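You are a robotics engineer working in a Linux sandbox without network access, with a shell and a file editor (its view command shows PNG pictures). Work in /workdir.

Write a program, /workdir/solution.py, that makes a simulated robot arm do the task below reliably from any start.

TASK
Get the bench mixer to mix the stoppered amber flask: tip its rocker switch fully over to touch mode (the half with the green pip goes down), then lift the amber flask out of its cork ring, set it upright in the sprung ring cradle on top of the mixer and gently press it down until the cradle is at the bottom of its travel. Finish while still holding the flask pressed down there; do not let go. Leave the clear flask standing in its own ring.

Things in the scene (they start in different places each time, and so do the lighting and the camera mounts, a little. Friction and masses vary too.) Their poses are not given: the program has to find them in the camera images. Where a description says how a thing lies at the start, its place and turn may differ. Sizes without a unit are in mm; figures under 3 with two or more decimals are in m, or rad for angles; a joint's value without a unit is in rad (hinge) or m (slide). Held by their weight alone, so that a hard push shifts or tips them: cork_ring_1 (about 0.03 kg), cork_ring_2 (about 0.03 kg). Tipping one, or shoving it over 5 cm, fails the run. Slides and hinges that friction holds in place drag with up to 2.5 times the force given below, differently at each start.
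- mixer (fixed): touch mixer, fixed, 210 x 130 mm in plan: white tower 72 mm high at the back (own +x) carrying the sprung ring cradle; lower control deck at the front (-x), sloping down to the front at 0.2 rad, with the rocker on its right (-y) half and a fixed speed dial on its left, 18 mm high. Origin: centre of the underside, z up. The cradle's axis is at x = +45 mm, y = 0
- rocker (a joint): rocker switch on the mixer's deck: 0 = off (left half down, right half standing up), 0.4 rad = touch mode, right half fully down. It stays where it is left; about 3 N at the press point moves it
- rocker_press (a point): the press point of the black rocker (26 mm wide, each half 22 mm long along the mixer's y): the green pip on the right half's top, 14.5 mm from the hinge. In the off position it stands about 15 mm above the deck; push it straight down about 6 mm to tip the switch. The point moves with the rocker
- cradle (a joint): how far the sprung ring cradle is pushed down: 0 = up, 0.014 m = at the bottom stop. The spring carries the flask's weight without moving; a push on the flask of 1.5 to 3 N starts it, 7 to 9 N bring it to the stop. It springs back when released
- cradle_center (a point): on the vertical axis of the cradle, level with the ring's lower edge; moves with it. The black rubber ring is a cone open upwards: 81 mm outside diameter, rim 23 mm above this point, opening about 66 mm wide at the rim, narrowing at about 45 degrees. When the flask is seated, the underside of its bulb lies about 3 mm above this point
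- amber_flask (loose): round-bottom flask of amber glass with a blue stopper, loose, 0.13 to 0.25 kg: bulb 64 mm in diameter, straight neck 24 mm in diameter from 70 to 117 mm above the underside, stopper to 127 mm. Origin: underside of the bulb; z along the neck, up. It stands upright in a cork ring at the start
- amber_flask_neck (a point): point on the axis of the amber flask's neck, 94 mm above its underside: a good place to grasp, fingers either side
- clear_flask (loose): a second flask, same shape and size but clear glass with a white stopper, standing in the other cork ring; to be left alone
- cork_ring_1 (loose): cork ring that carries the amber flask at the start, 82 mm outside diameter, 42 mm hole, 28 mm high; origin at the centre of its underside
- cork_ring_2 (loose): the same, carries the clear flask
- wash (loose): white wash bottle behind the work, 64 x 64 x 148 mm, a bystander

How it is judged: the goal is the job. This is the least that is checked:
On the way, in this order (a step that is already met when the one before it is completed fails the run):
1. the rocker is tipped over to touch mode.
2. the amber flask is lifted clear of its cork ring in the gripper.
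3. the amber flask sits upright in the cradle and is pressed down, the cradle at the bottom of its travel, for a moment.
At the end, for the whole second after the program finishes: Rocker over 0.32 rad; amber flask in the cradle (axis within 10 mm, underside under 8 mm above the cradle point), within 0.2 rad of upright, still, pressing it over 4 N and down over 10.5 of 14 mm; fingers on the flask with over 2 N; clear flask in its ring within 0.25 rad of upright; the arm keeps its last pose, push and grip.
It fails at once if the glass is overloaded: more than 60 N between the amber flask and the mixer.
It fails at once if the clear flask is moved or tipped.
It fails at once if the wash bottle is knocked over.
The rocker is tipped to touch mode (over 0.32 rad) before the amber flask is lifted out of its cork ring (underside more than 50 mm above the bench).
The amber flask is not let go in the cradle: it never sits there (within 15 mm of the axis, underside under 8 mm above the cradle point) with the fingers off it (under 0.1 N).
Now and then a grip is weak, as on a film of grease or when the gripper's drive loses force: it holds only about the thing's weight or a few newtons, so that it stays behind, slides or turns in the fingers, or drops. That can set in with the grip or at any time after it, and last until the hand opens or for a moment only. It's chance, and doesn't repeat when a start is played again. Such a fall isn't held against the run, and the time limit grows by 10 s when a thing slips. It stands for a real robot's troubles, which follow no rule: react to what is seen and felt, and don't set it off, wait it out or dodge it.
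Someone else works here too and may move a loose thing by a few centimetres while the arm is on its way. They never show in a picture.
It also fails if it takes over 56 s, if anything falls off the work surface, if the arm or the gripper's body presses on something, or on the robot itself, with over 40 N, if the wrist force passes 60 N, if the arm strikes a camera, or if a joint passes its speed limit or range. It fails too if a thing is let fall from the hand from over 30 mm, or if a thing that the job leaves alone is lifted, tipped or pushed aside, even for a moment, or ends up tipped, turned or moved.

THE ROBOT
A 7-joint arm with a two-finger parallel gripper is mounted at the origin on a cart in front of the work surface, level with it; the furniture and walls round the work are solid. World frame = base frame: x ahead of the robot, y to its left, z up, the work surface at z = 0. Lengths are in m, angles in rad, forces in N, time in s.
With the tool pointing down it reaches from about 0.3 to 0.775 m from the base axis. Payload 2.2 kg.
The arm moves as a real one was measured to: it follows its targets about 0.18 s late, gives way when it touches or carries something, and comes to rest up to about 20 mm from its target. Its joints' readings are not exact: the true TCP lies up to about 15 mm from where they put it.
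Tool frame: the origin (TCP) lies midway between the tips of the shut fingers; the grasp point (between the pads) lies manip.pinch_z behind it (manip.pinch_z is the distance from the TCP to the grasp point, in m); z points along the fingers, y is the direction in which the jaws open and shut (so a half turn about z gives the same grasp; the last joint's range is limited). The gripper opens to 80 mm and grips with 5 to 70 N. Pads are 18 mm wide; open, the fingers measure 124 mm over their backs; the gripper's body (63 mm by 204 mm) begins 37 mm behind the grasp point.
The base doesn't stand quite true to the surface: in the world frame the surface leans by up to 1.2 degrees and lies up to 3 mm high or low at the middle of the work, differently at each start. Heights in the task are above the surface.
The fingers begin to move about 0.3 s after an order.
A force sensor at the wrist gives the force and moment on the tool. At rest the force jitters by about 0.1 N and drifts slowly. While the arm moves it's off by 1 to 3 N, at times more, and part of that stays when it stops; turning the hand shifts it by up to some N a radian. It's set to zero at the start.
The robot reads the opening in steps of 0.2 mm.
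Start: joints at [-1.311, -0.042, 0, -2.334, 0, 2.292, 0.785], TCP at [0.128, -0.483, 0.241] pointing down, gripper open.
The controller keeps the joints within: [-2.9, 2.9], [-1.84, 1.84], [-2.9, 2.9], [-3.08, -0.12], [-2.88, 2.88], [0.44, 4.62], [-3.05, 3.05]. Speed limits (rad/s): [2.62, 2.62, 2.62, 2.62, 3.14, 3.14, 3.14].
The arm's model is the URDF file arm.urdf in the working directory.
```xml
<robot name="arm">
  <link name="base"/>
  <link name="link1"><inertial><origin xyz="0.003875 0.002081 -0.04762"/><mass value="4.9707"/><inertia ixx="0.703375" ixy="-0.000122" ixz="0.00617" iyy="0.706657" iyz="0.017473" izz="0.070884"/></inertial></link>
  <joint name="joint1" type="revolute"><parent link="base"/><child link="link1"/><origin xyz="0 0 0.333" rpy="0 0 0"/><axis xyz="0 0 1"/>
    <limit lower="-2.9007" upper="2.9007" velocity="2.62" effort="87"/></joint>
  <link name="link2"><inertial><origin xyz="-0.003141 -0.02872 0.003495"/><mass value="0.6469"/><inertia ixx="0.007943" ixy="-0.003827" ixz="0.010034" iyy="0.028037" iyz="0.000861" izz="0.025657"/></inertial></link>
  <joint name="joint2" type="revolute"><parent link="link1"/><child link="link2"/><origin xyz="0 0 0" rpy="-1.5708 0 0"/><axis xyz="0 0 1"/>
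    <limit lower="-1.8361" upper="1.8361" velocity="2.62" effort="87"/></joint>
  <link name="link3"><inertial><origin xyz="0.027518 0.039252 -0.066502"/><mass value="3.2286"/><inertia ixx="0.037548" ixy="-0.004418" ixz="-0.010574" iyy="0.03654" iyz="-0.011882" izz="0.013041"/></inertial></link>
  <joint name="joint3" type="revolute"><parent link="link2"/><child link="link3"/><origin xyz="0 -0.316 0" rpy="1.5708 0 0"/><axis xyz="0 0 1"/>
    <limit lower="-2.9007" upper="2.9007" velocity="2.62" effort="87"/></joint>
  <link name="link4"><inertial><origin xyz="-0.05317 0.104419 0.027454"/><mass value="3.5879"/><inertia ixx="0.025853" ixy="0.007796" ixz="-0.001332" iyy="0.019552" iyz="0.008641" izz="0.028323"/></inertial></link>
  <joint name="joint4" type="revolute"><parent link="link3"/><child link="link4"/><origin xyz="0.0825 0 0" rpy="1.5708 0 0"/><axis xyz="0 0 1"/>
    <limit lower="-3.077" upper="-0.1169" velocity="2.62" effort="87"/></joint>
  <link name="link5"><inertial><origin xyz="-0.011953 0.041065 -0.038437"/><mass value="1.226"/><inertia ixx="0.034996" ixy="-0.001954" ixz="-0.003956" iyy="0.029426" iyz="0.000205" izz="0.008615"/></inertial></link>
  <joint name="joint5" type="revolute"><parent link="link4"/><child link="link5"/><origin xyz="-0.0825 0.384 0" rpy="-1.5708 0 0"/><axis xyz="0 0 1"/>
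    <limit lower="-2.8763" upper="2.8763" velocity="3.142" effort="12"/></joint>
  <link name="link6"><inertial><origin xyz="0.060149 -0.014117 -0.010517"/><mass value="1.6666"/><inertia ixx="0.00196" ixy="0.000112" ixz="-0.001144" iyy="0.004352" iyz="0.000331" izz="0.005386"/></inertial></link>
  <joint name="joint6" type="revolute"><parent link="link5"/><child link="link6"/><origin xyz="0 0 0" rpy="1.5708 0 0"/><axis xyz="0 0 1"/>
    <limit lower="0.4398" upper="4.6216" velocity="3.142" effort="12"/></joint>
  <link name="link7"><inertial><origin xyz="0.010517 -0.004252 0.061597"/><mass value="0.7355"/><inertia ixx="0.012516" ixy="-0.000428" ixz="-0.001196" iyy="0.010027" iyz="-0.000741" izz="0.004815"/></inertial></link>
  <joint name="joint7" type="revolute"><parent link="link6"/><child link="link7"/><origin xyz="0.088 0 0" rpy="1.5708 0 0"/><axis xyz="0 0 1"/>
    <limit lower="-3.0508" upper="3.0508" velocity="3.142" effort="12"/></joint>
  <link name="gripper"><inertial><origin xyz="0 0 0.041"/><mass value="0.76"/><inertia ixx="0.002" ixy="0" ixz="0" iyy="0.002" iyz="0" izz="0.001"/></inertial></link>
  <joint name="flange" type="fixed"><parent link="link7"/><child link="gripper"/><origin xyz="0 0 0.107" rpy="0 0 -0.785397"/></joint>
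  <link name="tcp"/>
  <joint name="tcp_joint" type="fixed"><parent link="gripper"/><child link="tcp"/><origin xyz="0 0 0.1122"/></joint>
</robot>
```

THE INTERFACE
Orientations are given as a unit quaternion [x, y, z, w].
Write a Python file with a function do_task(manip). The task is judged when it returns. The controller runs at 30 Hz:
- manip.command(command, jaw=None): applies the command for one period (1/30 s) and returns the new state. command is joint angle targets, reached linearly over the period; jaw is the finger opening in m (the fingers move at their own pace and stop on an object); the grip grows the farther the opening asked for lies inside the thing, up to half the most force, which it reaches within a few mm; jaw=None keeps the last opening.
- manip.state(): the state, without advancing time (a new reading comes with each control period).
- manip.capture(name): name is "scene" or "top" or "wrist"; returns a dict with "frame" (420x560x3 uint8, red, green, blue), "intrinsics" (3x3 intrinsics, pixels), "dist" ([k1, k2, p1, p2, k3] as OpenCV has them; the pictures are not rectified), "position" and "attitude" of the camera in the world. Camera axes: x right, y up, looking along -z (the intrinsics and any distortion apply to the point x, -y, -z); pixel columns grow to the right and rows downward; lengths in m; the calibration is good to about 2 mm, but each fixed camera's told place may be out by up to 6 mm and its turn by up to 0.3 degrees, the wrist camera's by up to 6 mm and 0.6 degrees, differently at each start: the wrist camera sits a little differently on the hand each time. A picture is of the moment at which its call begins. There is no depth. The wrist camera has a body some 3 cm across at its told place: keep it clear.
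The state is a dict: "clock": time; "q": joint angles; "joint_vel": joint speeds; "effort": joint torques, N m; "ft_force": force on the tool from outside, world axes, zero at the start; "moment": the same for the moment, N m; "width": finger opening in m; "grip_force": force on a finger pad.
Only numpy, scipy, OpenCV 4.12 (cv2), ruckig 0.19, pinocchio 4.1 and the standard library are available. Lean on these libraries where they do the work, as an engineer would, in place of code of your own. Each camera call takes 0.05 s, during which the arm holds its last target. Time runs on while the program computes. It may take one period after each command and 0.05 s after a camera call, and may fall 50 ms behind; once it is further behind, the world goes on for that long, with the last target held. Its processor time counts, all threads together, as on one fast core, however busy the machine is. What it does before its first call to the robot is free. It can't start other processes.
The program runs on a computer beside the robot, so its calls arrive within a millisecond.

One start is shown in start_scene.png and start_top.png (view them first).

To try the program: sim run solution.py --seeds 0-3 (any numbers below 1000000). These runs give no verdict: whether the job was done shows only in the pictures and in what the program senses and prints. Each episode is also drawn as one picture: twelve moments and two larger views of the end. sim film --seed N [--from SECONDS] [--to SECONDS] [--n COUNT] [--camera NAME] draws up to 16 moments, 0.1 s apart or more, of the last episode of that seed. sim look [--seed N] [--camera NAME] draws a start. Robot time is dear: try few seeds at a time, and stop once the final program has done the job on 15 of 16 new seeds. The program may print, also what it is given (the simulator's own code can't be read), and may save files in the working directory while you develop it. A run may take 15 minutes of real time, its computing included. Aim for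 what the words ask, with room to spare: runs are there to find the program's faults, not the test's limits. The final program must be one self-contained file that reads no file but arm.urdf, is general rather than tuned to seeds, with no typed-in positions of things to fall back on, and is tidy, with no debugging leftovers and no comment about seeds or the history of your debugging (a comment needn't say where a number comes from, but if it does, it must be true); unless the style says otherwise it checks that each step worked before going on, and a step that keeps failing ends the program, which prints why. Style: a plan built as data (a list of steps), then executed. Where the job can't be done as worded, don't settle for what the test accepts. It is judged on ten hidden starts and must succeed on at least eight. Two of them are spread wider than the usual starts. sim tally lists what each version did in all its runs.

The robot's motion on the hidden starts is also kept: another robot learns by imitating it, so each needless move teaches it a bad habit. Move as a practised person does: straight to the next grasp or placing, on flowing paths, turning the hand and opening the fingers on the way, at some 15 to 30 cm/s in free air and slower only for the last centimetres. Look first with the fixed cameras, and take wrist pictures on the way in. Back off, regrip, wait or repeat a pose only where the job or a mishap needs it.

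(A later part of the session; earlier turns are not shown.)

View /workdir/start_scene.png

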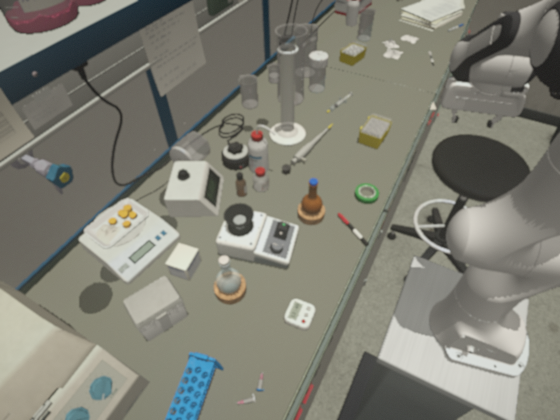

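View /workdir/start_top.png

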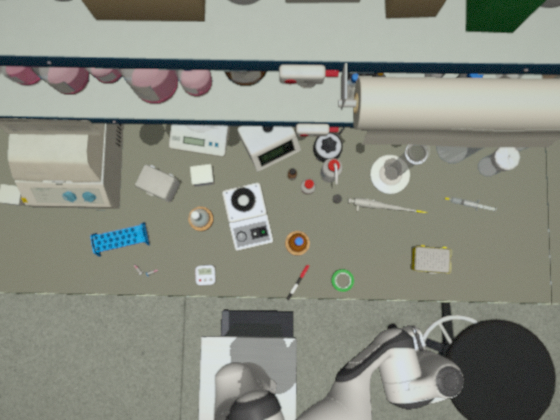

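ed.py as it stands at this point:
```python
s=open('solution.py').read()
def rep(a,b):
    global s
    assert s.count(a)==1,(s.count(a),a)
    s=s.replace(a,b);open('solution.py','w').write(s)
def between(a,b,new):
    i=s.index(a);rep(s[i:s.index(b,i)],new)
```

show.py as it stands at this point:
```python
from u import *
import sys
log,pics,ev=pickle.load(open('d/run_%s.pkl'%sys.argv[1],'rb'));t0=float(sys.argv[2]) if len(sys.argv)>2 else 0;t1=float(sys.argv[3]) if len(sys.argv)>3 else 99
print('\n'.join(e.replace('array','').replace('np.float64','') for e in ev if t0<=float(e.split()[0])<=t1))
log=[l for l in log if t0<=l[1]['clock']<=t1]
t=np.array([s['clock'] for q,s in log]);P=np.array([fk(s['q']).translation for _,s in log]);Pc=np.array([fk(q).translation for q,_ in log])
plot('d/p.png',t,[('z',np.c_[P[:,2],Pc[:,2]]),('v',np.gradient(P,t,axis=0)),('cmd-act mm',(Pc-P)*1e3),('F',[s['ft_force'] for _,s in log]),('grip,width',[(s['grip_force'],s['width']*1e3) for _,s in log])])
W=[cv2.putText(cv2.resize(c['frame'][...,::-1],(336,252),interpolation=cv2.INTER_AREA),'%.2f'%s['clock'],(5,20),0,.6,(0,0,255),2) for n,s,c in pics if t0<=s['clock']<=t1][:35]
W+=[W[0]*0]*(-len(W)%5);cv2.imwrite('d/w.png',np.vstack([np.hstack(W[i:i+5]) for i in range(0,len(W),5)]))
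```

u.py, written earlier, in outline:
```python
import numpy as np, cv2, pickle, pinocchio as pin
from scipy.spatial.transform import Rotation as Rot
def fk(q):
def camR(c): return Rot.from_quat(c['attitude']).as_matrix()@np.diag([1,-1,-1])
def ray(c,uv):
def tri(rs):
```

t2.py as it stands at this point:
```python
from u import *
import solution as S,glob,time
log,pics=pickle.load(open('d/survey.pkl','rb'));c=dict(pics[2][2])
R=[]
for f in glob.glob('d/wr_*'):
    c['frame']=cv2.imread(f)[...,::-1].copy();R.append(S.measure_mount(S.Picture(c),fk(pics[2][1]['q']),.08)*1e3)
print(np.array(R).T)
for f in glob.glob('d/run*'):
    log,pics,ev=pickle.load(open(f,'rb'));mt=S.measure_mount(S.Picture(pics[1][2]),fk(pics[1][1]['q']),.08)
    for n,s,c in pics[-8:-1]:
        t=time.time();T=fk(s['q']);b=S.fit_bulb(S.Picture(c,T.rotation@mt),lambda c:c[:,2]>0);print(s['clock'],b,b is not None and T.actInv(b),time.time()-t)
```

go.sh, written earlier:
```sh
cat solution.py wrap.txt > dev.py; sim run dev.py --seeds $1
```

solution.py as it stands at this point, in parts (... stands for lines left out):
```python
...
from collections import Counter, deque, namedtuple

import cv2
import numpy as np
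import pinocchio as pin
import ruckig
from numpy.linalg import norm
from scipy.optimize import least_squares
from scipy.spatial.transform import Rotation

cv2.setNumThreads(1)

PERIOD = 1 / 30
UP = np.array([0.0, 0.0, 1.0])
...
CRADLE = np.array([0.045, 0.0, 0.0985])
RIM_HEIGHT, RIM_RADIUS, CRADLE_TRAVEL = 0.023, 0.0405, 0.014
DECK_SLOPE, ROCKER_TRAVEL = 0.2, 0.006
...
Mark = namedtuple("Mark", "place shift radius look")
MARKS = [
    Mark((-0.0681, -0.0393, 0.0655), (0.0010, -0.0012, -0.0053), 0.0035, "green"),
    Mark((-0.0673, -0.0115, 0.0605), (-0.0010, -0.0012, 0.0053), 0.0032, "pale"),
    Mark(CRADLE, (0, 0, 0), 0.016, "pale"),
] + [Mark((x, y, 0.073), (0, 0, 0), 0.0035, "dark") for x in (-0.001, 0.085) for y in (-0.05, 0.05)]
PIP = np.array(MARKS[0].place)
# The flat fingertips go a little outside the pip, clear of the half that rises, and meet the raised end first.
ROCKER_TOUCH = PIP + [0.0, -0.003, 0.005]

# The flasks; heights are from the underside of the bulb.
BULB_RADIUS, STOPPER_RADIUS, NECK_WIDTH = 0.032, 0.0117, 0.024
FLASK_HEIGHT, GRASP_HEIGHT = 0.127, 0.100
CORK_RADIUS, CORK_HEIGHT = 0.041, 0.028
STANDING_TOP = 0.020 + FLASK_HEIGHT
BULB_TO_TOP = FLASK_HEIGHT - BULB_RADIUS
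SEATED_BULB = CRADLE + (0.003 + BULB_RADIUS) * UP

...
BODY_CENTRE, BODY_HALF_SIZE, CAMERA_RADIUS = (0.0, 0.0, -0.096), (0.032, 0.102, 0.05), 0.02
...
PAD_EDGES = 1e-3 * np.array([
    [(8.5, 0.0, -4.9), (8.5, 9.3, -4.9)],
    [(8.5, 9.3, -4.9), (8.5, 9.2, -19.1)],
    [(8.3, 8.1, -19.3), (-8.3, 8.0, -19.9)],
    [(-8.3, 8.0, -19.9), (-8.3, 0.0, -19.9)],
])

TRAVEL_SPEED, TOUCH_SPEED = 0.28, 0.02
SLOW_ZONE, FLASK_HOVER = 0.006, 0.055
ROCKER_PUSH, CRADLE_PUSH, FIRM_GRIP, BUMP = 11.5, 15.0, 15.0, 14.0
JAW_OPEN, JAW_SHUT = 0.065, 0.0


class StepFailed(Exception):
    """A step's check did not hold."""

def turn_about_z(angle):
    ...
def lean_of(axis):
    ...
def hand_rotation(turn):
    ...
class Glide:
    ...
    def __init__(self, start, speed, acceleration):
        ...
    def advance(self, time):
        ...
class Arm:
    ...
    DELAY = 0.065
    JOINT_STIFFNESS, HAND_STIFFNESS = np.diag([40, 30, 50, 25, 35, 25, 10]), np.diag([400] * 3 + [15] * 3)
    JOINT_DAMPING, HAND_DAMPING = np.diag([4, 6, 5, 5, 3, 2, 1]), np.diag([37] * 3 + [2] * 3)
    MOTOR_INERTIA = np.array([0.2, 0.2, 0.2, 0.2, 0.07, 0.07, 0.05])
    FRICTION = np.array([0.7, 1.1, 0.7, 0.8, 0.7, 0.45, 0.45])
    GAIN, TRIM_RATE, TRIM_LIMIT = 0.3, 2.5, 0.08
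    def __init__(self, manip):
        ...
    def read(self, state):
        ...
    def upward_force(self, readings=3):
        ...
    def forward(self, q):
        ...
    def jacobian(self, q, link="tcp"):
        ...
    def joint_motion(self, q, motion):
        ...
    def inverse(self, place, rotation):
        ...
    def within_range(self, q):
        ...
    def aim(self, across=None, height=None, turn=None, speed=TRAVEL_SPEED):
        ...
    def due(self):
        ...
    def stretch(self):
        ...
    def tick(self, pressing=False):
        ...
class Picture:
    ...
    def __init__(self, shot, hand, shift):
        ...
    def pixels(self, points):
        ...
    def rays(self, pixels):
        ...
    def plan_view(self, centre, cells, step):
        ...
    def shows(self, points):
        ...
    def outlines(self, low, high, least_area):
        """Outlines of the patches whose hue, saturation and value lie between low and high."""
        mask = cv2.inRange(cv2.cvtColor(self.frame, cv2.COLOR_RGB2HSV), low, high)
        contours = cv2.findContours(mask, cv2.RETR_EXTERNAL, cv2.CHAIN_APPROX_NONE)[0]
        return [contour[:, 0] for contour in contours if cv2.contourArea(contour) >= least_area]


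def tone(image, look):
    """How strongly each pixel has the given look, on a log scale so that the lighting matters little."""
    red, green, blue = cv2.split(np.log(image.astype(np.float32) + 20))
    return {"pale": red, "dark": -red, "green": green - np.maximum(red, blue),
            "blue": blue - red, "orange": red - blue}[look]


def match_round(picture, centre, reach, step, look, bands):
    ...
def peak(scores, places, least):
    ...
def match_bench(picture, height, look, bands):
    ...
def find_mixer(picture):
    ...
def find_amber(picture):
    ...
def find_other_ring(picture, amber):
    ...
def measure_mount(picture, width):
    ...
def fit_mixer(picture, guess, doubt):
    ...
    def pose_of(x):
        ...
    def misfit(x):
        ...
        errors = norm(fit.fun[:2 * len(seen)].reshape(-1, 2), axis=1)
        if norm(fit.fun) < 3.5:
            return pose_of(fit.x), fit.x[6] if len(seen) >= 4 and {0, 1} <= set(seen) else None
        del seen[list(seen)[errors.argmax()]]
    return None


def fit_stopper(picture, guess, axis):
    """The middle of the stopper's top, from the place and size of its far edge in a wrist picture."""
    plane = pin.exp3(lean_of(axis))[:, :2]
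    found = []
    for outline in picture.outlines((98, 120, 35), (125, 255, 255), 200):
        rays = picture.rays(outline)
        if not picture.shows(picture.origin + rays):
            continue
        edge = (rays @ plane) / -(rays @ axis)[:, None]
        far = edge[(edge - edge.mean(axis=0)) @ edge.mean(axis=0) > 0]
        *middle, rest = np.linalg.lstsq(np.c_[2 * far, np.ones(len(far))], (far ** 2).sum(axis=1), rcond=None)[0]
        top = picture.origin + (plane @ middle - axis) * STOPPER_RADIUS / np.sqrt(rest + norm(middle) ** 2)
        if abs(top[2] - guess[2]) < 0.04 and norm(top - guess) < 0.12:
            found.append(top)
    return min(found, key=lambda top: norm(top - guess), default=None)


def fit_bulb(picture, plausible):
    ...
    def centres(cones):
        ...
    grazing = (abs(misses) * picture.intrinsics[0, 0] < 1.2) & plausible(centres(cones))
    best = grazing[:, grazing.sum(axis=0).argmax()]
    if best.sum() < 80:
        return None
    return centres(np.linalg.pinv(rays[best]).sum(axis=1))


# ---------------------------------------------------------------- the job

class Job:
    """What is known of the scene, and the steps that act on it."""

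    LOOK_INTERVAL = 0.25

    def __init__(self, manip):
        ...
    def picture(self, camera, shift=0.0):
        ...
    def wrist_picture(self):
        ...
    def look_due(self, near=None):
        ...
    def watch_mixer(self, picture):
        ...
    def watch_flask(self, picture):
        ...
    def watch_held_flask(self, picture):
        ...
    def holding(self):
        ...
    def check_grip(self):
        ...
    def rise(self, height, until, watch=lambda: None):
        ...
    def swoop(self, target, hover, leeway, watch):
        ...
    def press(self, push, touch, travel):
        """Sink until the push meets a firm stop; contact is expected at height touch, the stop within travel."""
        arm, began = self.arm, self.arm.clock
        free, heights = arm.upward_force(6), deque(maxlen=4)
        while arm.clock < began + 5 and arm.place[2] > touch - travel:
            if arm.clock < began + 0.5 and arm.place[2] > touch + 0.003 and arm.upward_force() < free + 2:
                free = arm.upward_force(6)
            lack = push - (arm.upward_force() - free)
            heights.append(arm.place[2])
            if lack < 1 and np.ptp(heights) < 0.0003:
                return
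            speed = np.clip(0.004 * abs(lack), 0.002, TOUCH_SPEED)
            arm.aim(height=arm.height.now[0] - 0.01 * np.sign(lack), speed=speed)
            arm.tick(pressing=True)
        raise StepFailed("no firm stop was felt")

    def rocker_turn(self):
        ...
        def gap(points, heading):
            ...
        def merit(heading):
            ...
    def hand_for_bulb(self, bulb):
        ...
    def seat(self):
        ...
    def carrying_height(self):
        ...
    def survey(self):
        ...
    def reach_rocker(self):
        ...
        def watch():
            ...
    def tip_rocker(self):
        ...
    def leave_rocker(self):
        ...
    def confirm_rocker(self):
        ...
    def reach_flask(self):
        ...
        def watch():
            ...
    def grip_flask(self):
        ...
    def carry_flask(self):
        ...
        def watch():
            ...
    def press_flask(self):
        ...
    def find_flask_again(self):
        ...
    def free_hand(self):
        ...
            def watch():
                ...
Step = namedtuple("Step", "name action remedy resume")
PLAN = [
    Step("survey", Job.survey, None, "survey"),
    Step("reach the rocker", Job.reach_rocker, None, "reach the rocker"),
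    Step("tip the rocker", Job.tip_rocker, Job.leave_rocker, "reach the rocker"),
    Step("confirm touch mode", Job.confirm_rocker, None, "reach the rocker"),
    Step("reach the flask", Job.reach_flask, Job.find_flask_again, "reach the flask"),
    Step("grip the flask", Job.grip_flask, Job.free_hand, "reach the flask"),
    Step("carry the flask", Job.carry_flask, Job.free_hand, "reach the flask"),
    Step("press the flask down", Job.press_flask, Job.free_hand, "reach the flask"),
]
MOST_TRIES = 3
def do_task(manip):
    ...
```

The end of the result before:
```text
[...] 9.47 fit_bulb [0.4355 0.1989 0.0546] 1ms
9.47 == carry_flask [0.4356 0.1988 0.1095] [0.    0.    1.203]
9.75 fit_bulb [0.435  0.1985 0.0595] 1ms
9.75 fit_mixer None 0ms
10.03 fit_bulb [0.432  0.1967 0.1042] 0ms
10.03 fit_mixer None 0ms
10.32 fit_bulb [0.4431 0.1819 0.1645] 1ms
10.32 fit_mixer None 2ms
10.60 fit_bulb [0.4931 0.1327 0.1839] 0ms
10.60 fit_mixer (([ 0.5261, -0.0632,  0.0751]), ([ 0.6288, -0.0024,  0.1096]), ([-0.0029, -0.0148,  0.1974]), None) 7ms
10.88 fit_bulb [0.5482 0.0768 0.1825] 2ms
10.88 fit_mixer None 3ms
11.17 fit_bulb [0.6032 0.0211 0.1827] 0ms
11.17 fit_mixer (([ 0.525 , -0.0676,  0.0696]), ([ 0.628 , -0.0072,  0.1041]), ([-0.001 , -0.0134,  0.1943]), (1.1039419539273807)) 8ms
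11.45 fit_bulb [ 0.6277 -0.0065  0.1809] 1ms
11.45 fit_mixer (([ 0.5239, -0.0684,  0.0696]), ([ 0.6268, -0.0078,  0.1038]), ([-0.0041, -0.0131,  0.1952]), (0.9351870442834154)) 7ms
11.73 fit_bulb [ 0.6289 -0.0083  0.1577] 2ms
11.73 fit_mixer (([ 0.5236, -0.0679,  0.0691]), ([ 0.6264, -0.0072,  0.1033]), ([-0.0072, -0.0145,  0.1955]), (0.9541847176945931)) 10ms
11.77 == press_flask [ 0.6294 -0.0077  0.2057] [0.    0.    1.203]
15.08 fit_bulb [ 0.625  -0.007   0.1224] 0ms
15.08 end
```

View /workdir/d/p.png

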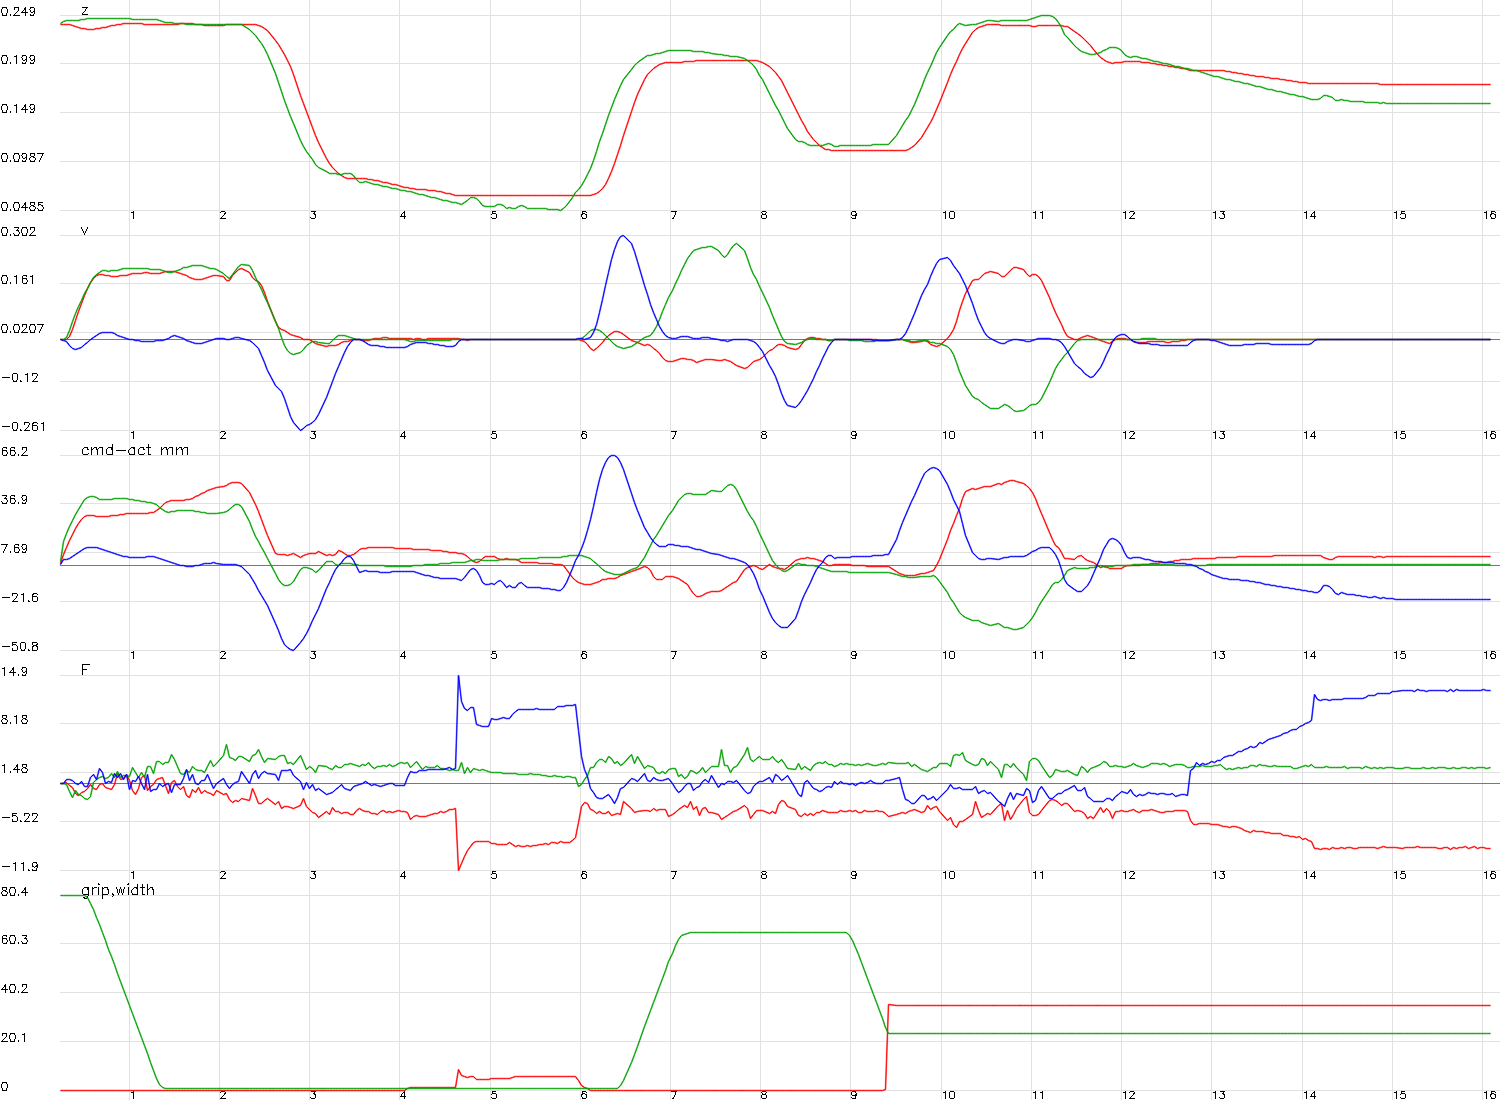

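```bash
cd /workdir; python3 - <<'E'
from ed import *
between('            lack = push -','            arm.tick(pressing=True)','''            force = arm.upward_force() - free
            heights.append(arm.place[2])
            if force > push and np.ptp(heights) < 0.0003:
                return
            if force > push + BUMP:
                break
''')
rep('''deque(maxlen=4)
''','''deque(maxlen=4)
        arm.aim(height=touch - 0.1, speed=TOUCH_SPEED)
''')
rep('11.5, 15.0, 15.0, 14.0','10.0, 14.0, 15.0, 14.0');rep('0.28, 0.02','0.28, 0.022')
E
sh go.sh 11-16 | grep -v drawn;sh go.sh 17-22 | grep -v drawn
```

```text
seed 11: ran (16.02 s, 0.12 s of it while the program computed)
  peaks (forces smoothed over 0.04 s; joint_speed as a share of its limit): {'wrist_N': 15.0, 'joint_speed': 0.32}
  printed:
    cradle 14.5 mm down, flask 0.8 mm off its axis, leaning 0.01 rad, gripped with 35 N
    Done: holding the amber flask pressed down.
    log 89125 reach_rocker@0.1 tip_rocker@4.0 confirm_rocker@5.3 reach_flask@6.1 grip_flask@8.1 carry_flask@8.9 press_flask@11.2
seed 12: ran (14.95 s, 0.12 s of it while the program computed)
  peaks (forces smoothed over 0.04 s; joint_speed as a share of its limit): {'wrist_N': 15.16, 'joint_speed': 0.3}
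  printed:
    cradle 13.5 mm down, flask 0.4 mm off its axis, leaning 0.01 rad, gripped with 35 N
    Done: holding the amber flask pressed down.
    log 30135 reach_rocker@0.2 tip_rocker@3.2 confirm_rocker@4.7 reach_flask@5.4 grip_flask@7.2 carry_flask@8.0 press_flask@10.1
seed 13: ran (14.96 s, 0.11 s of it while the program computed)
  peaks (forces smoothed over 0.04 s; joint_speed as a share of its limit): {'wrist_N': 15.44, 'joint_speed': 0.3}
  printed:
    cradle 13.5 mm down, flask 0.3 mm off its axis, leaning 0.02 rad, gripped with 35 N
    Done: holding the amber flask pressed down.
    log 49710 reach_rocker@0.2 tip_rocker@3.4 confirm_rocker@4.7 reach_flask@5.5 grip_flask@7.1 carry_flask@7.9 press_flask@10.2
seed 14: ran (14.6 s, 0.05 s of it while the program computed)
  peaks (forces smoothed over 0.04 s; joint_speed as a share of its limit): {'wrist_N': 16.18, 'joint_speed': 0.39}
  printed:
    cradle 15.4 mm down, flask 0.3 mm off its axis, leaning 0.02 rad, gripped with 35 N
    Done: holding the amber flask pressed down.
    log 52483 reach_rocker@0.1 tip_rocker@3.1 confirm_rocker@4.5 reach_flask@5.4 grip_flask@7.0 carry_flask@7.8 press_flask@9.9
seed 15: stopped at 8.87 s: the program stopped with an error, or used up its computing time (8.87 s, 0.05 s of it while the program computed)
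  peaks (forces smoothed over 0.04 s; joint_speed as a share of its limit): {'wrist_N': 34.53, 'joint_speed': 0.39}
  printed:
    Traceback (most recent call last):
      File "/workdir/dev.py", line 708, in do_task
        step.action(job)
        ~~~~~~~~~~~^^^^^
      File "/workdir/dev.py", line 601, in reach_flask
        self.swoop(lambda: self.stopper - depth * self.axis, self.stopper[2] + FLASK_HOVER,
        ~~~~~~~~~~^^^^^^^^^^^^^^^^^^^^^^^^^^^^^^^^^^^^^^^^^^^^^^^^^^^^^^^^^^^^^^^^^^^^^^^^^
      File "/workdir/dev.py", line 483, in swoop
        raise StepFailed("the hand ran into something")
    program.StepFailed: the hand ran into something
    
    During handling of the above exception, another exception occurred:
    
    Traceback (most recent call last):
      File "/workdir/dev.py", line 753, in do_task
        try: _real(r)
             ~~~~~^^^
      File "/workdir/dev.py", line 717, in do_task
        step.remedy(job)
        ~~~~~~~~~~~^^^^^
      File "/workdir/dev.py", line 649, in find_flask_again
        self.rise(hover, hover - 0.01)
        ~~~~~~~~~^^^^^^^^^^^^^^^^^^^^^
      File "/workdir/dev.py", line 472, in rise
        self.arm.tick()
        ~~~~~~~~~~~~~^^
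      File "/workdir/dev.py", line 751, in tick
        tk(s,*a,**k)
        ~~^^^^^^^^^^
      File "/workdir/dev.py", line 201, in tick
        self.read(self.manip.command(self.within_range(target), self.jaw))
                  ~~~~~~~~~~~~~~~~~~^^^^^^^^^^^^^^^^^^^^^^^^^^^^^^^^^^^^^
      File "/workdir/dev.py", line 728, in command
        if np.linalg.norm(st["ft_force"])>33 and not hasattr(s,"x"): s.x=1;raise RuntimeError("dev abort: force")
                                                                           ^^^^^^^^^^^^^^^^^^^^^^^^^^^^^^^^^^^^^^
    RuntimeError: dev abort: force
    'reach the flask' failed: the hand ran into something
    log 86581 reach_rocker@0.1 tip_rocker@3.7 confirm_rocker@5.0 reach_flask@5.7 find_flask_again@7.5
seed 16: ran (32.08 s)
  peaks (forces smoothed over 0.04 s; joint_speed as a share of its limit): {'wrist_N': 15.15, 'joint_speed': 0.36}
  printed:
    'carry the flask' failed: the flask slips in the fingers
    'carry the flask' failed: the flask slips in the fingers
    cradle 15.6 mm down, flask 2.1 mm off its axis, leaning 0.07 rad, gripped with 35 N
    Done: holding the amber flask pressed down.
    log 40438 reach_rocker@0.1 tip_rocker@2.6 confirm_rocker@4.3 reach_flask@5.0 grip_flask@7.1 carry_flask@7.9 free_hand@10.2 reach_flask@15.0 grip_flask@15.9 carry_flask@16.7 free_hand@19.0 reach_flask@23.8 grip_flask@24.6 carry_flask@25.5 press_flask@27.9
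6 run
seed 17: ran (15.58 s)
  peaks (forces smoothed over 0.04 s; joint_speed as a share of its limit): {'wrist_N': 16.12, 'joint_speed': 0.35}
  printed:
    cradle 14.3 mm down, flask 0.8 mm off its axis, leaning 0.03 rad, gripped with 35 N
    Done: holding the amber flask pressed down.
    log 43757 reach_rocker@0.1 tip_rocker@3.2 confirm_rocker@4.8 reach_flask@5.8 grip_flask@7.7 carry_flask@8.5 press_flask@10.9
seed 18: ran (14.62 s, 0.11 s of it while the program computed)
  peaks (forces smoothed over 0.04 s; joint_speed as a share of its limit): {'wrist_N': 16.19, 'joint_speed': 0.31}
  printed:
    cradle 13.4 mm down, flask 0.9 mm off its axis, leaning 0.06 rad, gripped with 35 N
    Done: holding the amber flask pressed down.
    log 69636 reach_rocker@0.1 tip_rocker@3.1 confirm_rocker@4.5 reach_flask@5.3 grip_flask@6.8 carry_flask@7.7 press_flask@9.8
seed 19: ran (15.44 s, 0.11 s of it while the program computed)
  peaks (forces smoothed over 0.04 s; joint_speed as a share of its limit): {'wrist_N': 16.81, 'joint_speed': 0.33}
  printed:
    cradle 12.9 mm down, flask 1.1 mm off its axis, leaning 0.02 rad, gripped with 35 N
    Done: holding the amber flask pressed down.
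    log 65998 reach_rocker@0.1 tip_rocker@3.9 confirm_rocker@5.1 reach_flask@5.9 grip_flask@7.9 carry_flask@8.7 press_flask@11.0
seed 20: ran (15.67 s, 0.11 s of it while the program computed)
  peaks (forces smoothed over 0.04 s; joint_speed as a share of its limit): {'wrist_N': 16.16, 'joint_speed': 0.79}
  printed:
    cradle 13.7 mm down, flask 1.3 mm off its axis, leaning 0.01 rad, gripped with 35 N
    Done: holding the amber flask pressed down.
    log 6966 reach_rocker@0.1 tip_rocker@3.1 confirm_rocker@4.7 reach_flask@5.5 grip_flask@7.7 carry_flask@8.5 press_flask@11.1
seed 21: ran (14.67 s, 0.05 s of it while the program computed)
  peaks (forces smoothed over 0.04 s; joint_speed as a share of its limit): {'wrist_N': 15.6, 'joint_speed': 0.34}
  printed:
    cradle 15.3 mm down, flask 2.7 mm off its axis, leaning 0.04 rad, gripped with 35 N
    Done: holding the amber flask pressed down.
    log 49372 reach_rocker@0.1 tip_rocker@3.1 confirm_rocker@4.5 reach_flask@5.3 grip_flask@6.8 carry_flask@7.7 press_flask@9.7
seed 22: ran (14.47 s, 0.05 s of it while the program computed)
  peaks (forces smoothed over 0.04 s; joint_speed as a share of its limit): {'wrist_N': 15.99, 'joint_speed': 0.3}
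  printed:
    cradle 14.6 mm down, flask 1.3 mm off its axis, leaning 0.01 rad, gripped with 35 N
    Done: holding the amber flask pressed down.
    log 13854 reach_rocker@0.1 tip_rocker@3.3 confirm_rocker@4.6 reach_flask@5.4 grip_flask@6.8 carry_flask@7.6 press_flask@9.7
6 run
```

```bash
cd /workdir; python3 show.py 86581 5 9; cp d/w.png d/w1.png; echo; python3 show.py 40438 6 11; cp d/w.png d/w2.png;python3 show.py 40438 17 19.2;python3 show.py 40438 0 3; echo; python3 show.py 6966 0 9
```

View /workdir/d/w1.png

View /workdir/d/w2.png

```text
5.70 fit_mixer (([ 0.4926, -0.0119,  0.0732]), ([ 0.6114, -0.0096,  0.1096]), ([ 0.0139, -0.0266, -0.3123]), (0.9682025433487403)) 1ms
5.70 == reach_flask [ 0.4951 -0.0136  0.1394] [ 0.      0.     -0.3154]
6.58 fit_stopper [0.4254 0.3205 0.1193] 0ms
6.58 fit_bulb [0.4432 0.2817 0.0483] 0ms
6.87 fit_stopper [0.4359 0.2932 0.1283] 0ms
6.87 fit_bulb [0.4449 0.2794 0.0474] 1ms
7.15 fit_stopper [0.4379 0.2766 0.1379] 1ms
7.15 fit_bulb [0.4472 0.2762 0.0536] 0ms
7.43 fit_stopper [0.4439 0.272  0.1487] 0ms
7.43 fit_bulb [0.447  0.2748 0.0521] 0ms
7.53 == find_flask_again [0.4452 0.2996 0.1438] [ 0.      0.     -0.3154]
7.77 end

6.18 fit_stopper [0.5026 0.1449 0.1501] 0ms
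6.18 fit_bulb [0.5043 0.1429 0.0542] 1ms
6.47 fit_stopper [0.5031 0.1439 0.1511] 0ms
6.47 fit_bulb [0.5047 0.1424 0.0553] 0ms
6.75 fit_stopper [0.5027 0.144  0.1516] 0ms
6.75 fit_bulb [0.5043 0.1425 0.0556] 0ms
7.08 == grip_flask [0.505  0.1463 0.1209] [ 0.      0.     -0.4969]
7.90 fit_bulb [0.5034 0.1439 0.0572] 1ms
7.90 == carry_flask [0.5039 0.1443 0.1138] [ 0.      0.     -0.4969]
8.18 fit_bulb [0.5028 0.1436 0.0626] 1ms
8.18 fit_mixer None 0ms
8.47 fit_bulb [0.4991 0.1427 0.1076] 0ms
8.47 fit_mixer None 0ms
8.75 fit_bulb [0.5025 0.1291 0.1686] 1ms
8.75 fit_mixer None 0ms
9.03 fit_bulb [0.5149 0.0736 0.1872] 0ms
9.03 fit_mixer None 1ms
9.32 fit_bulb [ 0.5247 -0.0036  0.1881] 1ms
9.32 fit_mixer (([ 0.4356, -0.1528,  0.076 ]), ([ 0.5511, -0.1248,  0.1123]), ([-0.0248, -0.0357, -0.1061]), (0.9720226687806192)) 6ms
9.60 fit_bulb [ 0.5358 -0.0798  0.187 ] 0ms
9.60 fit_mixer (([ 0.4342, -0.1545,  0.0749]), ([ 0.5499, -0.1265,  0.1104]), ([-0.0227, -0.0291, -0.1062]), (0.9653328345306174)) 4ms
9.88 fit_bulb [ 0.543  -0.1213  0.1818] 0ms
9.88 fit_mixer (([ 0.4333, -0.1551,  0.0753]), ([ 0.5496, -0.1274,  0.1091]), ([-0.0228, -0.0136, -0.1085]), None) 4ms
10.17 fit_bulb [ 0.5456 -0.1247  0.1608] 0ms
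10.17 fit_mixer (([ 0.4333, -0.1549,  0.0741]), ([ 0.5494, -0.1272,  0.1082]), ([-0.0223, -0.016 , -0.1074]), (0.9837727100675623)) 4ms
10.17 == free_hand [ 0.5534 -0.128   0.2202] [ 0.      0.     -0.4969]
10.62 fit_bulb [ 0.5487 -0.1263  0.1688] 2ms
10.90 fit_bulb [ 0.5453 -0.1215  0.1877] 1ms
17.27 fit_bulb [0.5    0.1428 0.1046] 0ms
17.27 fit_mixer None 0ms
17.55 fit_bulb [0.5025 0.1311 0.1674] 1ms
17.55 fit_mixer None 0ms
17.83 fit_bulb [0.5146 0.0729 0.1858] 0ms
17.83 fit_mixer None 0ms
18.12 fit_bulb [ 0.525  -0.0046  0.1864] 0ms
18.12 fit_mixer (([ 0.4355, -0.1529,  0.0758]), ([ 0.5511, -0.1251,  0.1116]), ([-0.0215, -0.0308, -0.1062]), (0.9826691105066848)) 3ms
18.40 fit_bulb [ 0.5365 -0.0806  0.1848] 2ms
18.40 fit_mixer (([ 0.4342, -0.1545,  0.075 ]), ([ 0.5499, -0.1266,  0.1105]), ([-0.0214, -0.0285, -0.1062]), (0.964319595786032)) 3ms
18.68 fit_bulb [ 0.5444 -0.1218  0.1841] 1ms
18.68 fit_mixer (([ 0.4334, -0.1553,  0.0744]), ([ 0.5494, -0.1275,  0.1089]), ([-0.0242, -0.0199, -0.1073]), (0.9762331212055786)) 3ms
18.97 fit_bulb [ 0.5459 -0.1255  0.1613] 0ms
18.97 fit_mixer (([ 0.4332, -0.1549,  0.074 ]), ([ 0.5494, -0.1271,  0.1082]), ([-0.023 , -0.0169, -0.1072]), (0.9687037254222239)) 5ms
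18.97 == free_hand [ 0.5513 -0.1277  0.2193] [ 0.      0.     -0.4969]
0.05 find_mixer (([ 0.4228, -0.1504,  0.0655]), ([ 0.5392, -0.1222,  0.0985]), ([ 0.    , -0.    , -0.0969])) 8ms
0.05 find_amber [0.4915 0.1396 0.147 ] 11ms
0.05 find_other_ring [ 0.456  -0.2546  0.028 ] 7ms
0.10 measure_mount [0.0022 0.0013 0.0032] 39ms
0.10 == reach_rocker [ 0.128  -0.4814  0.2395] [-0.0194 -0.1991 -0.4969]
1.52 fit_mixer (([ 0.4292, -0.1549,  0.0715]), ([ 0.5455, -0.1267,  0.1044]), ([-0.0222, -0.0063, -0.1029]), (-0.021223392523958072)) 10ms
1.80 fit_mixer (([ 0.4308, -0.1541,  0.0741]), ([ 0.547 , -0.1259,  0.1077]), ([-0.0247, -0.0124, -0.1037]), (0.00981456149441271)) 8ms
2.08 fit_mixer (([ 0.4321, -0.1525,  0.0746]), ([ 0.5481, -0.1243,  0.1089]), ([-0.0255, -0.0186, -0.104 ]), (-0.023820767278425237)) 8ms
2.37 fit_mixer (([ 0.4326, -0.1506,  0.0744]), ([ 0.5482, -0.122 ,  0.1095]), ([-0.027 , -0.0262, -0.1008]), (-0.025350897223246217)) 4ms
2.63 == tip_rocker [ 0.432  -0.1536  0.0893] [-0.0194 -0.1991 -0.4969]

0.05 find_mixer (([ 0.42  , -0.0204,  0.0655]), ([0.5314, 0.0234, 0.0985]), ([0.    , 0.    , 0.0396])) 15ms
0.05 find_amber [ 0.4698 -0.3387  0.147 ] 14ms
0.10 find_other_ring [0.4249 0.1716 0.028 ] 7ms
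0.21 measure_mount [-0.0013 -0.0002  0.002 ] 49ms
0.21 == reach_rocker [ 0.128  -0.4814  0.2395] [ 0.0079 -0.1998  0.0396]
1.96 fit_mixer (([ 0.4278, -0.0211,  0.0686]), ([0.5393, 0.0216, 0.1029]), ([-0.0183, -0.0178,  0.0249]), (-0.07193196742559378)) 7ms
2.24 fit_mixer (([ 0.4297, -0.0195,  0.07  ]), ([0.5411, 0.0234, 0.1043]), ([-0.0124, -0.0157,  0.0287]), (-0.12991376651638953)) 4ms
2.52 fit_mixer (([ 0.431 , -0.0179,  0.0709]), ([0.5421, 0.0254, 0.1056]), ([-0.0206, -0.0225,  0.029 ]), (-0.13107327796080015)) 5ms
2.81 fit_mixer (([ 0.4309, -0.0162,  0.0698]), ([0.542 , 0.0263, 0.1053]), ([-0.0089, -0.0249,  0.0261]), (-0.10402184398536404)) 4ms
3.11 == tip_rocker [ 0.4309 -0.019   0.0838] [ 0.0079 -0.1998  0.0396]
4.74 == confirm_rocker [ 0.4328 -0.0205  0.062 ] [ 0.0079 -0.1998  0.0396]
5.53 fit_mixer (([ 0.4307, -0.0159,  0.0694]), ([0.542 , 0.0264, 0.105 ]), ([-0.002 , -0.0232,  0.0264]), (0.9469425919442415)) 3ms
5.53 == reach_flask [ 0.4313 -0.0199  0.1424] [0.     0.     0.0396]
6.51 fit_stopper None 0ms
6.79 fit_stopper [ 0.4743 -0.343   0.1565] 0ms
6.79 fit_bulb [ 0.4756 -0.3468  0.0591] 1ms
7.08 fit_stopper [ 0.4721 -0.3431  0.1541] 0ms
7.08 fit_bulb [ 0.4737 -0.3465  0.0577] 0ms
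7.36 fit_stopper [ 0.4726 -0.3424  0.1554] 0ms
7.36 fit_bulb [ 0.4732 -0.3459  0.058 ] 0ms
7.66 == grip_flask [ 0.4741 -0.3451  0.1257] [0.     0.     0.0396]
8.47 fit_bulb [ 0.474  -0.3444  0.06  ] 0ms
8.47 == carry_flask [ 0.4737 -0.3433  0.1175] [0.     0.     0.0396]
8.76 fit_bulb [ 0.4733 -0.3437  0.0659] 0ms
8.76 fit_mixer None 0ms
```

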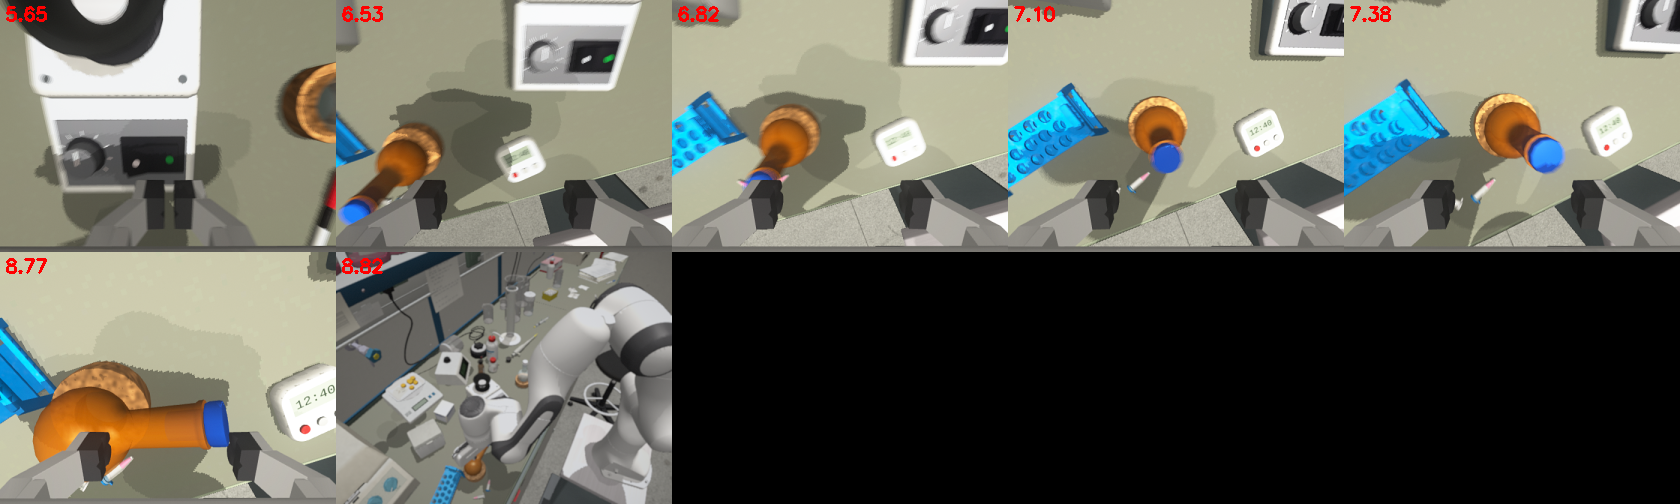

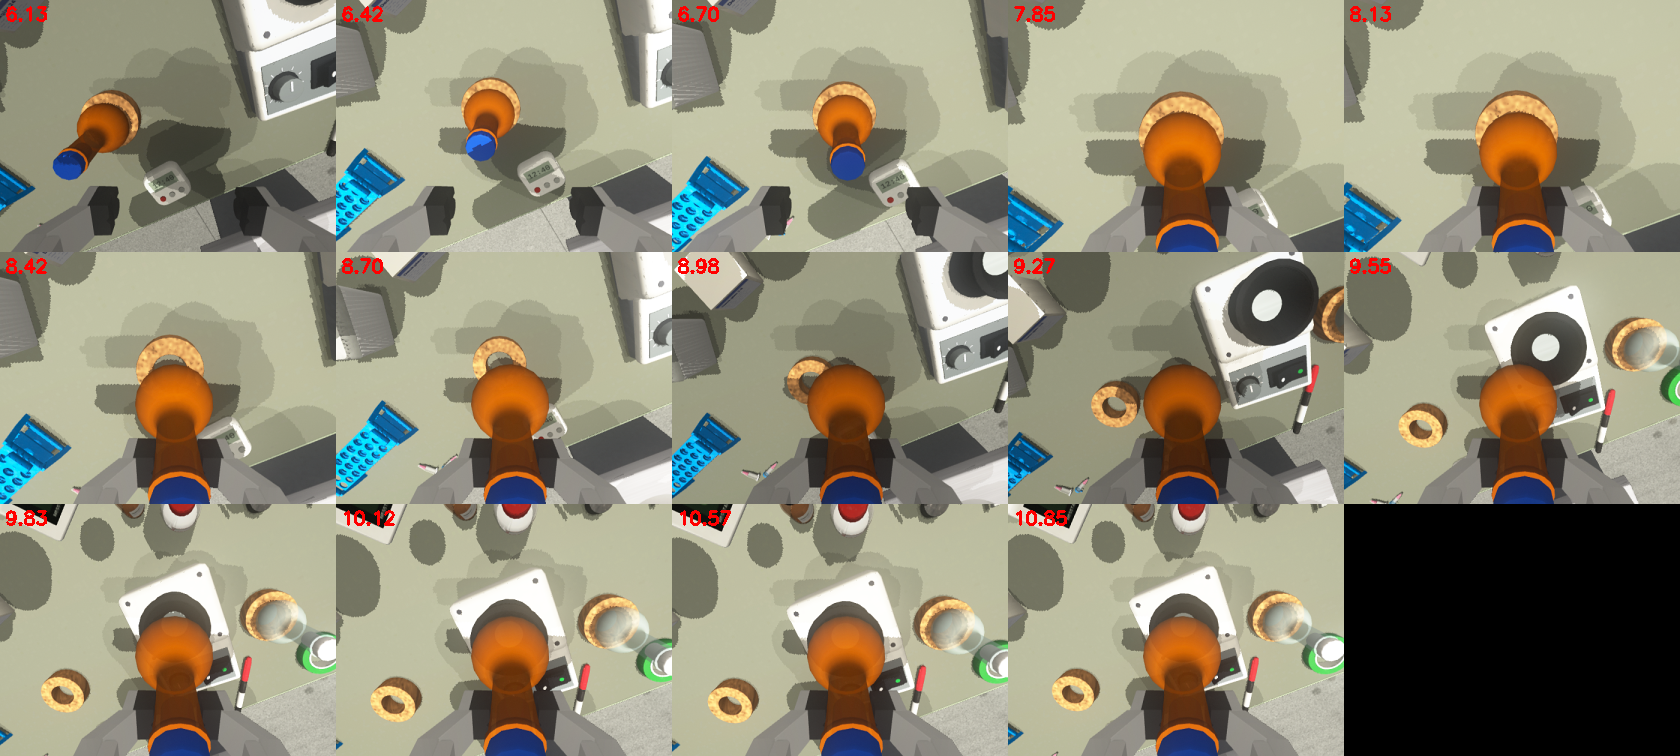

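```bash
cd /workdir; python3 - <<'E'
from ed import *
rep('''"orange": red - blue}''','''"orange": red - blue, "amber": red - green}''')
between('def fit_stopper','# ---------------------------------------------------------------- the job','''def fit_ball(picture, rays, plausible, least):
    """The centre of the plausible bulb-sized ball that most of the rays graze, if at least `least` do."""
    def centres(cones):
        """A cone is the vector whose dot product with each grazing ray is 1."""
        return picture.origin + cones * BULB_RADIUS / np.sqrt(abs(norm(cones, axis=-1, keepdims=True) ** 2 - 1) + 1e-9)

    if len(rays) < least:
        return None
    cones = np.linalg.pinv(np.random.default_rng(0).choice(rays, (200, 3))).sum(axis=2)
    sizes = np.maximum(norm(cones, axis=1), 1)
    misses = np.arccos(np.clip(rays @ cones.T / sizes, -1, 1)) - np.arccos(1 / sizes)
    grazing = (abs(misses) * picture.intrinsics[0, 0] < 1.5) & plausible(centres(cones))
    best = grazing[:, grazing.sum(axis=0).argmax()]
    return centres(np.linalg.pinv(rays[best]).sum(axis=1)) if best.sum() >= least else None


def fit_bulb(picture, plausible):
    """The centre of the amber bulb in a wrist picture: roughly by its colour, then by its edge."""
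    for outline in picture.outlines((4, 165, 25), (19, 255, 255), 800):
        rough = fit_ball(picture, picture.rays(outline), plausible, 60)
        if rough is None:
            continue
        sight = rough - picture.origin
        angles = np.linspace(0, 2 * np.pi, 120, endpoint=False)
        spokes = np.c_[np.cos(angles), np.sin(angles)] @ pin.exp3(lean_of(sight))[:, :2].T
        radii = np.linspace(0.75, 1.25, 41) * BULB_RADIUS
        pixels = picture.pixels(rough + spokes[:, None] * radii[:, None])
        amber = tone(cv2.remap(picture.frame, np.float32(pixels), None, cv2.INTER_LINEAR,
                               borderMode=cv2.BORDER_REPLICATE), "amber")
        fall = -gaussian_filter1d(amber, 2, axis=1, order=1, mode="nearest")
        edge = picture.rays(pixels[np.arange(len(angles)), fall.argmax(axis=1)])
        centre = fit_ball(picture, edge[fall.max(axis=1) > 0.012], plausible, 45)
        if centre is not None:
            return centre
    return None


def fit_axis(picture, bulb):
    """The flask's axis: from the bulb to a stopper that is wholly in view at the right distance from it."""
    sight = bulb - picture.origin
    for outline in picture.outlines((103, 120, 35), (125, 255, 255), 150):
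        rays = picture.rays(outline)
        middle = rays.mean(axis=0) / norm(rays.mean(axis=0))
        half_chord_squared = (BULB_TO_TOP - 0.004) ** 2 - norm(np.cross(sight, middle)) ** 2
        if half_chord_squared > 0 and picture.shows(picture.origin + rays):
            distance = sight @ middle - np.sqrt(half_chord_squared)
            radii = distance * norm(rays - middle, axis=1) / STOPPER_RADIUS
            if radii.min() > 0.8 and radii.max() < 1.4:
                axis = distance * middle - sight
                return axis / norm(axis)
    return None


''')
rep('from scipy.optimize','from scipy.ndimage import gaussian_filter1d\nfrom scipy.optimize')
rep('0.032, 0.0117, 0.024','0.032, 0.012, 0.024')
rep('''between low and high."""''','''between low and high, largest first."""''')
rep('''        contours = cv2.findContours(mask, cv2.RETR_EXTERNAL, cv2.CHAIN_APPROX_NONE)[0]
''','''        contours = sorted(cv2.findContours(mask, cv2.RETR_EXTERNAL, cv2.CHAIN_APPROX_NONE)[0], key=cv2.contourArea)[::-1]
''')
E
cat > t2.py <<'E'
from u import *
import solution as S,glob,time,re
np.set_printoptions(precision=1,linewidth=220)
for f in sorted(glob.glob('d/run*')):
    log,pics,ev=pickle.load(open(f,'rb'));mt=S.measure_mount(S.Picture(pics[1][2],fk(pics[1][1]['q']),0),.08)
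    a0=S.find_amber(S.Picture(pics[0][2],None,0));H=[];A=[];miss=0
    for n,s,c in pics[2:-1]:
        if n!='wrist': continue
        T=fk(s['q']);p=S.Picture(c,T,T.rotation@mt)
        if s['grip_force']>20:
            b=S.fit_bulb(p,lambda c:np.linalg.norm(c-T.translation,axis=1)<.115)
            if b is None: miss+=1
            else: H.append(T.actInv(b)*1e3)
        elif 5<s['clock']<8.7 and np.linalg.norm((T.translation-a0)[:2])<.2:
            b=S.fit_bulb(p,lambda c:abs(c[:,2]-.055)<.025)
            if b is not None:
                ax=S.fit_axis(p,b);A.append(np.r_[(b+.095*(S.UP if ax is None else ax)-a0)*1e3,np.nan if ax is None else 100*np.arccos(ax[2])])
            else: A.append(None)
    v=np.abs([s['joint_vel'] for _,s in log]);i=v.max(1).argmax()
    print(f[6:-4],'vmax %.2f j%d t%.1f'%(v.max(),v[i].argmax(),log[i][1]['clock']),'held',*((H[0],np.abs(np.array(H)-H[0]).max(0),miss) if H else ()),'|',*A)
E
python3 t2.py
```

```text
13854 vmax 0.78 j6 t0.9 held [-0.2  0.5 57.2] [0.3 0.4 0.3] 0 | None [22.2 29.6 29.2  nan] [20.4 18.4 29.8  nan] [ 6.6 -8.7  3.5  2.7] [ 6.1 -7.9  3.9  2.6]
19128 vmax 1.38 j5 t5.0 held [ 0.9 -1.2 58. ] [0.1 0.  0. ] 0 | [10.6  0.7 28.   7.8] [  8.1 -10.3   4.1   1.2] [ 22.2 -15.   29.9   nan]
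21670 vmax 0.84 j3 t9.3 held [18.5  0.4 47.9] [17.3  0.4  8.3] 0 | [ 39.3 -40.   17.7   nan] [ 35.6 -33.2  28.5   nan] [ 33.  -17.5  28.    nan] [28.4 -1.7 28.6  nan] [25.1  4.9 27.4  nan]
21817 vmax 0.87 j6 t2.1 held [ 0.7 -0.3 53.8] [0.6 0.2 0.9] 0 | [ 1.6 -4.7  1.8  nan] [-0.3 -2.4  0.2  2.7] [ 2.1 -1.8  5.9  0.9] [ 0.6 -2.2  2.5  2.2]
30135 vmax 0.95 j6 t1.8 held [ 1.4  0.9 58.2] [0.6 0.3 0.5] 0 | [ 9.8 -7.7  3.4  nan] [ 6.9 -5.7  2.9  4. ] [ 7.4 -6.2  4.5  3.8] [ 6.5 -6.1  3.5  4.2]
38347 vmax 1.20 j1 t5.0 held [-0.  -0.5 55.6] [0.9 0.1 0.3] 0 | [ 4.8 -8.7 10.   nan] [ 2.8 -8.3  8.6  1.6] [ 1.  -8.3  7.7  1.9] [ 0.2 -7.8  7.1  2. ]
40438 vmax 1.14 j4 t4.7 held [ 0.5  0.4 55.5] [0.9 1.1 2.2] 0 | [12.1  1.4  3.6  nan] [11.1  5.3  3.4  3.1] [11.7  4.2  5.3  2.7] [11.4  4.5  5.5  2.7]
43757 vmax 0.90 j1 t2.8 held [ 2.   0.5 56.1] [0.3 0.2 0.4] 0 | [  22.1 -345.8    8.3    nan] [14.2 -4.4  8.7  3.7] [14.7 -4.4 10.5  3.5] [14.2 -3.5 11.   3.4]
49372 vmax 0.93 j6 t1.8 held [-0.1  1.7 56.6] [2.3 1.3 1.6] 0 | None [  2.6 -16.2  10.4   nan] [  1.3 -15.8   9.5   3. ] [ -0.3 -15.9   9.4   3.9] [ -1.5 -15.8   7.5   4. ] [ -1.4 -14.6   8.    3.9]
49710 vmax 0.95 j6 t1.9 held [-0.5 -0.4 57.1] [0.5 0.1 0.1] 0 | None [  4.4 -11.1   7.5   nan] [  1.6 -12.1   5.7   2. ] [  1.1 -11.5   5.9   2.2] [ -0.  -11.    4.4   2.5]
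52483 vmax 1.23 j4 t5.0 held [ 0.8  1.1 56.2] [0.1 0.2 0.2] 0 | None None [ 11.4 -16.6   7.5   nan] [ 10.5 -18.2   6.7   nan] [  7.4 -16.7   5.7   3.3] [  6.7 -17.    5.    3.1] [  6.5 -15.6   5.5   3.4]
65998 vmax 1.04 j6 t1.7 held [ 1.3 -1.5 55.5] [0.6 0.4 0.3] 0 | [ 9.  -0.2  0.1  nan] [10.5 -3.4  6.6  nan] [ 5.9 -7.5  8.3  4.6] [ 6.  -9.8  8.   4.4] [ 3.6 -8.9  6.9  5.6]
69074 vmax 1.34 j5 t5.0 held [-0.5 -0.5 58.3] [0.1 0.1 0.4] 0 | [11.4 -3.2  7.3  nan] [12.  -0.4  6.3  nan] [11.7  0.1  7.4  1.3] [12.8  0.1  9.6  0.8] [11.8  0.2  7.8  1.2]
69636 vmax 0.95 j6 t1.7 held [ 4.3  0.  55. ] [0.5 0.  0.3] 0 | [ 8.8 24.6 20.8  nan] None [  8.6 -20.7   7.9   nan] [  5.3 -18.3  10.3   3.4] [  3.8 -18.1   7.6   3.6] [  3.  -16.2   6.8   3.8]
6966 vmax 2.46 j4 t5.2 held [ 0.8  0.9 56.4] [0.3 0.2 0.6] 0 | [ 8.6 -5.9 11.6  nan] [ 4.6 -4.2 10.   3.6] [ 2.8 -4.1  8.7  3.8] [ 2.8 -3.6  9.   3.9]
75526 vmax 1.07 j4 t5.2 held [-1.6 -0.2 56.9] [0.3 0.4 1.8] 0 | [ 21.3 -41.7  33.1   nan] [ 22.9 -23.2  31.8   nan] [ 8.4 -4.  10.4  1.8] [ 8.1 -4.  10.6  1.7]
86581 vmax 1.20 j6 t7.0 held | [ 8.8  4.8 -0.8  nan] [10.4  3.9  2.4  nan] [13.   0.3  6.1  nan] [ 9.6 -3.6  3.7  4.4]
89125 vmax 1.01 j6 t1.8 held [ 0.3  0.8 57. ] [0.3 0.2 0.5] 0 | [ 15.    7.7 -10.2   nan] [17.   6.1 -8.   nan] [15.4  5.6 -4.8  4.5] [18.1  3.2 -1.9  3.3] [16.2  4.1 -4.2  4.3]
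99876 vmax 0.77 j1 t2.8 held [ 1.7 -0.5 58. ] [0.5 0.1 0.3] 0 | [ 5.1 -4.   5.2  nan] [ 4.  -3.   6.9  2.8] [ 5.3 -2.3  8.2  2.9] [ 5.1 -1.2  8.6  2.9]
```

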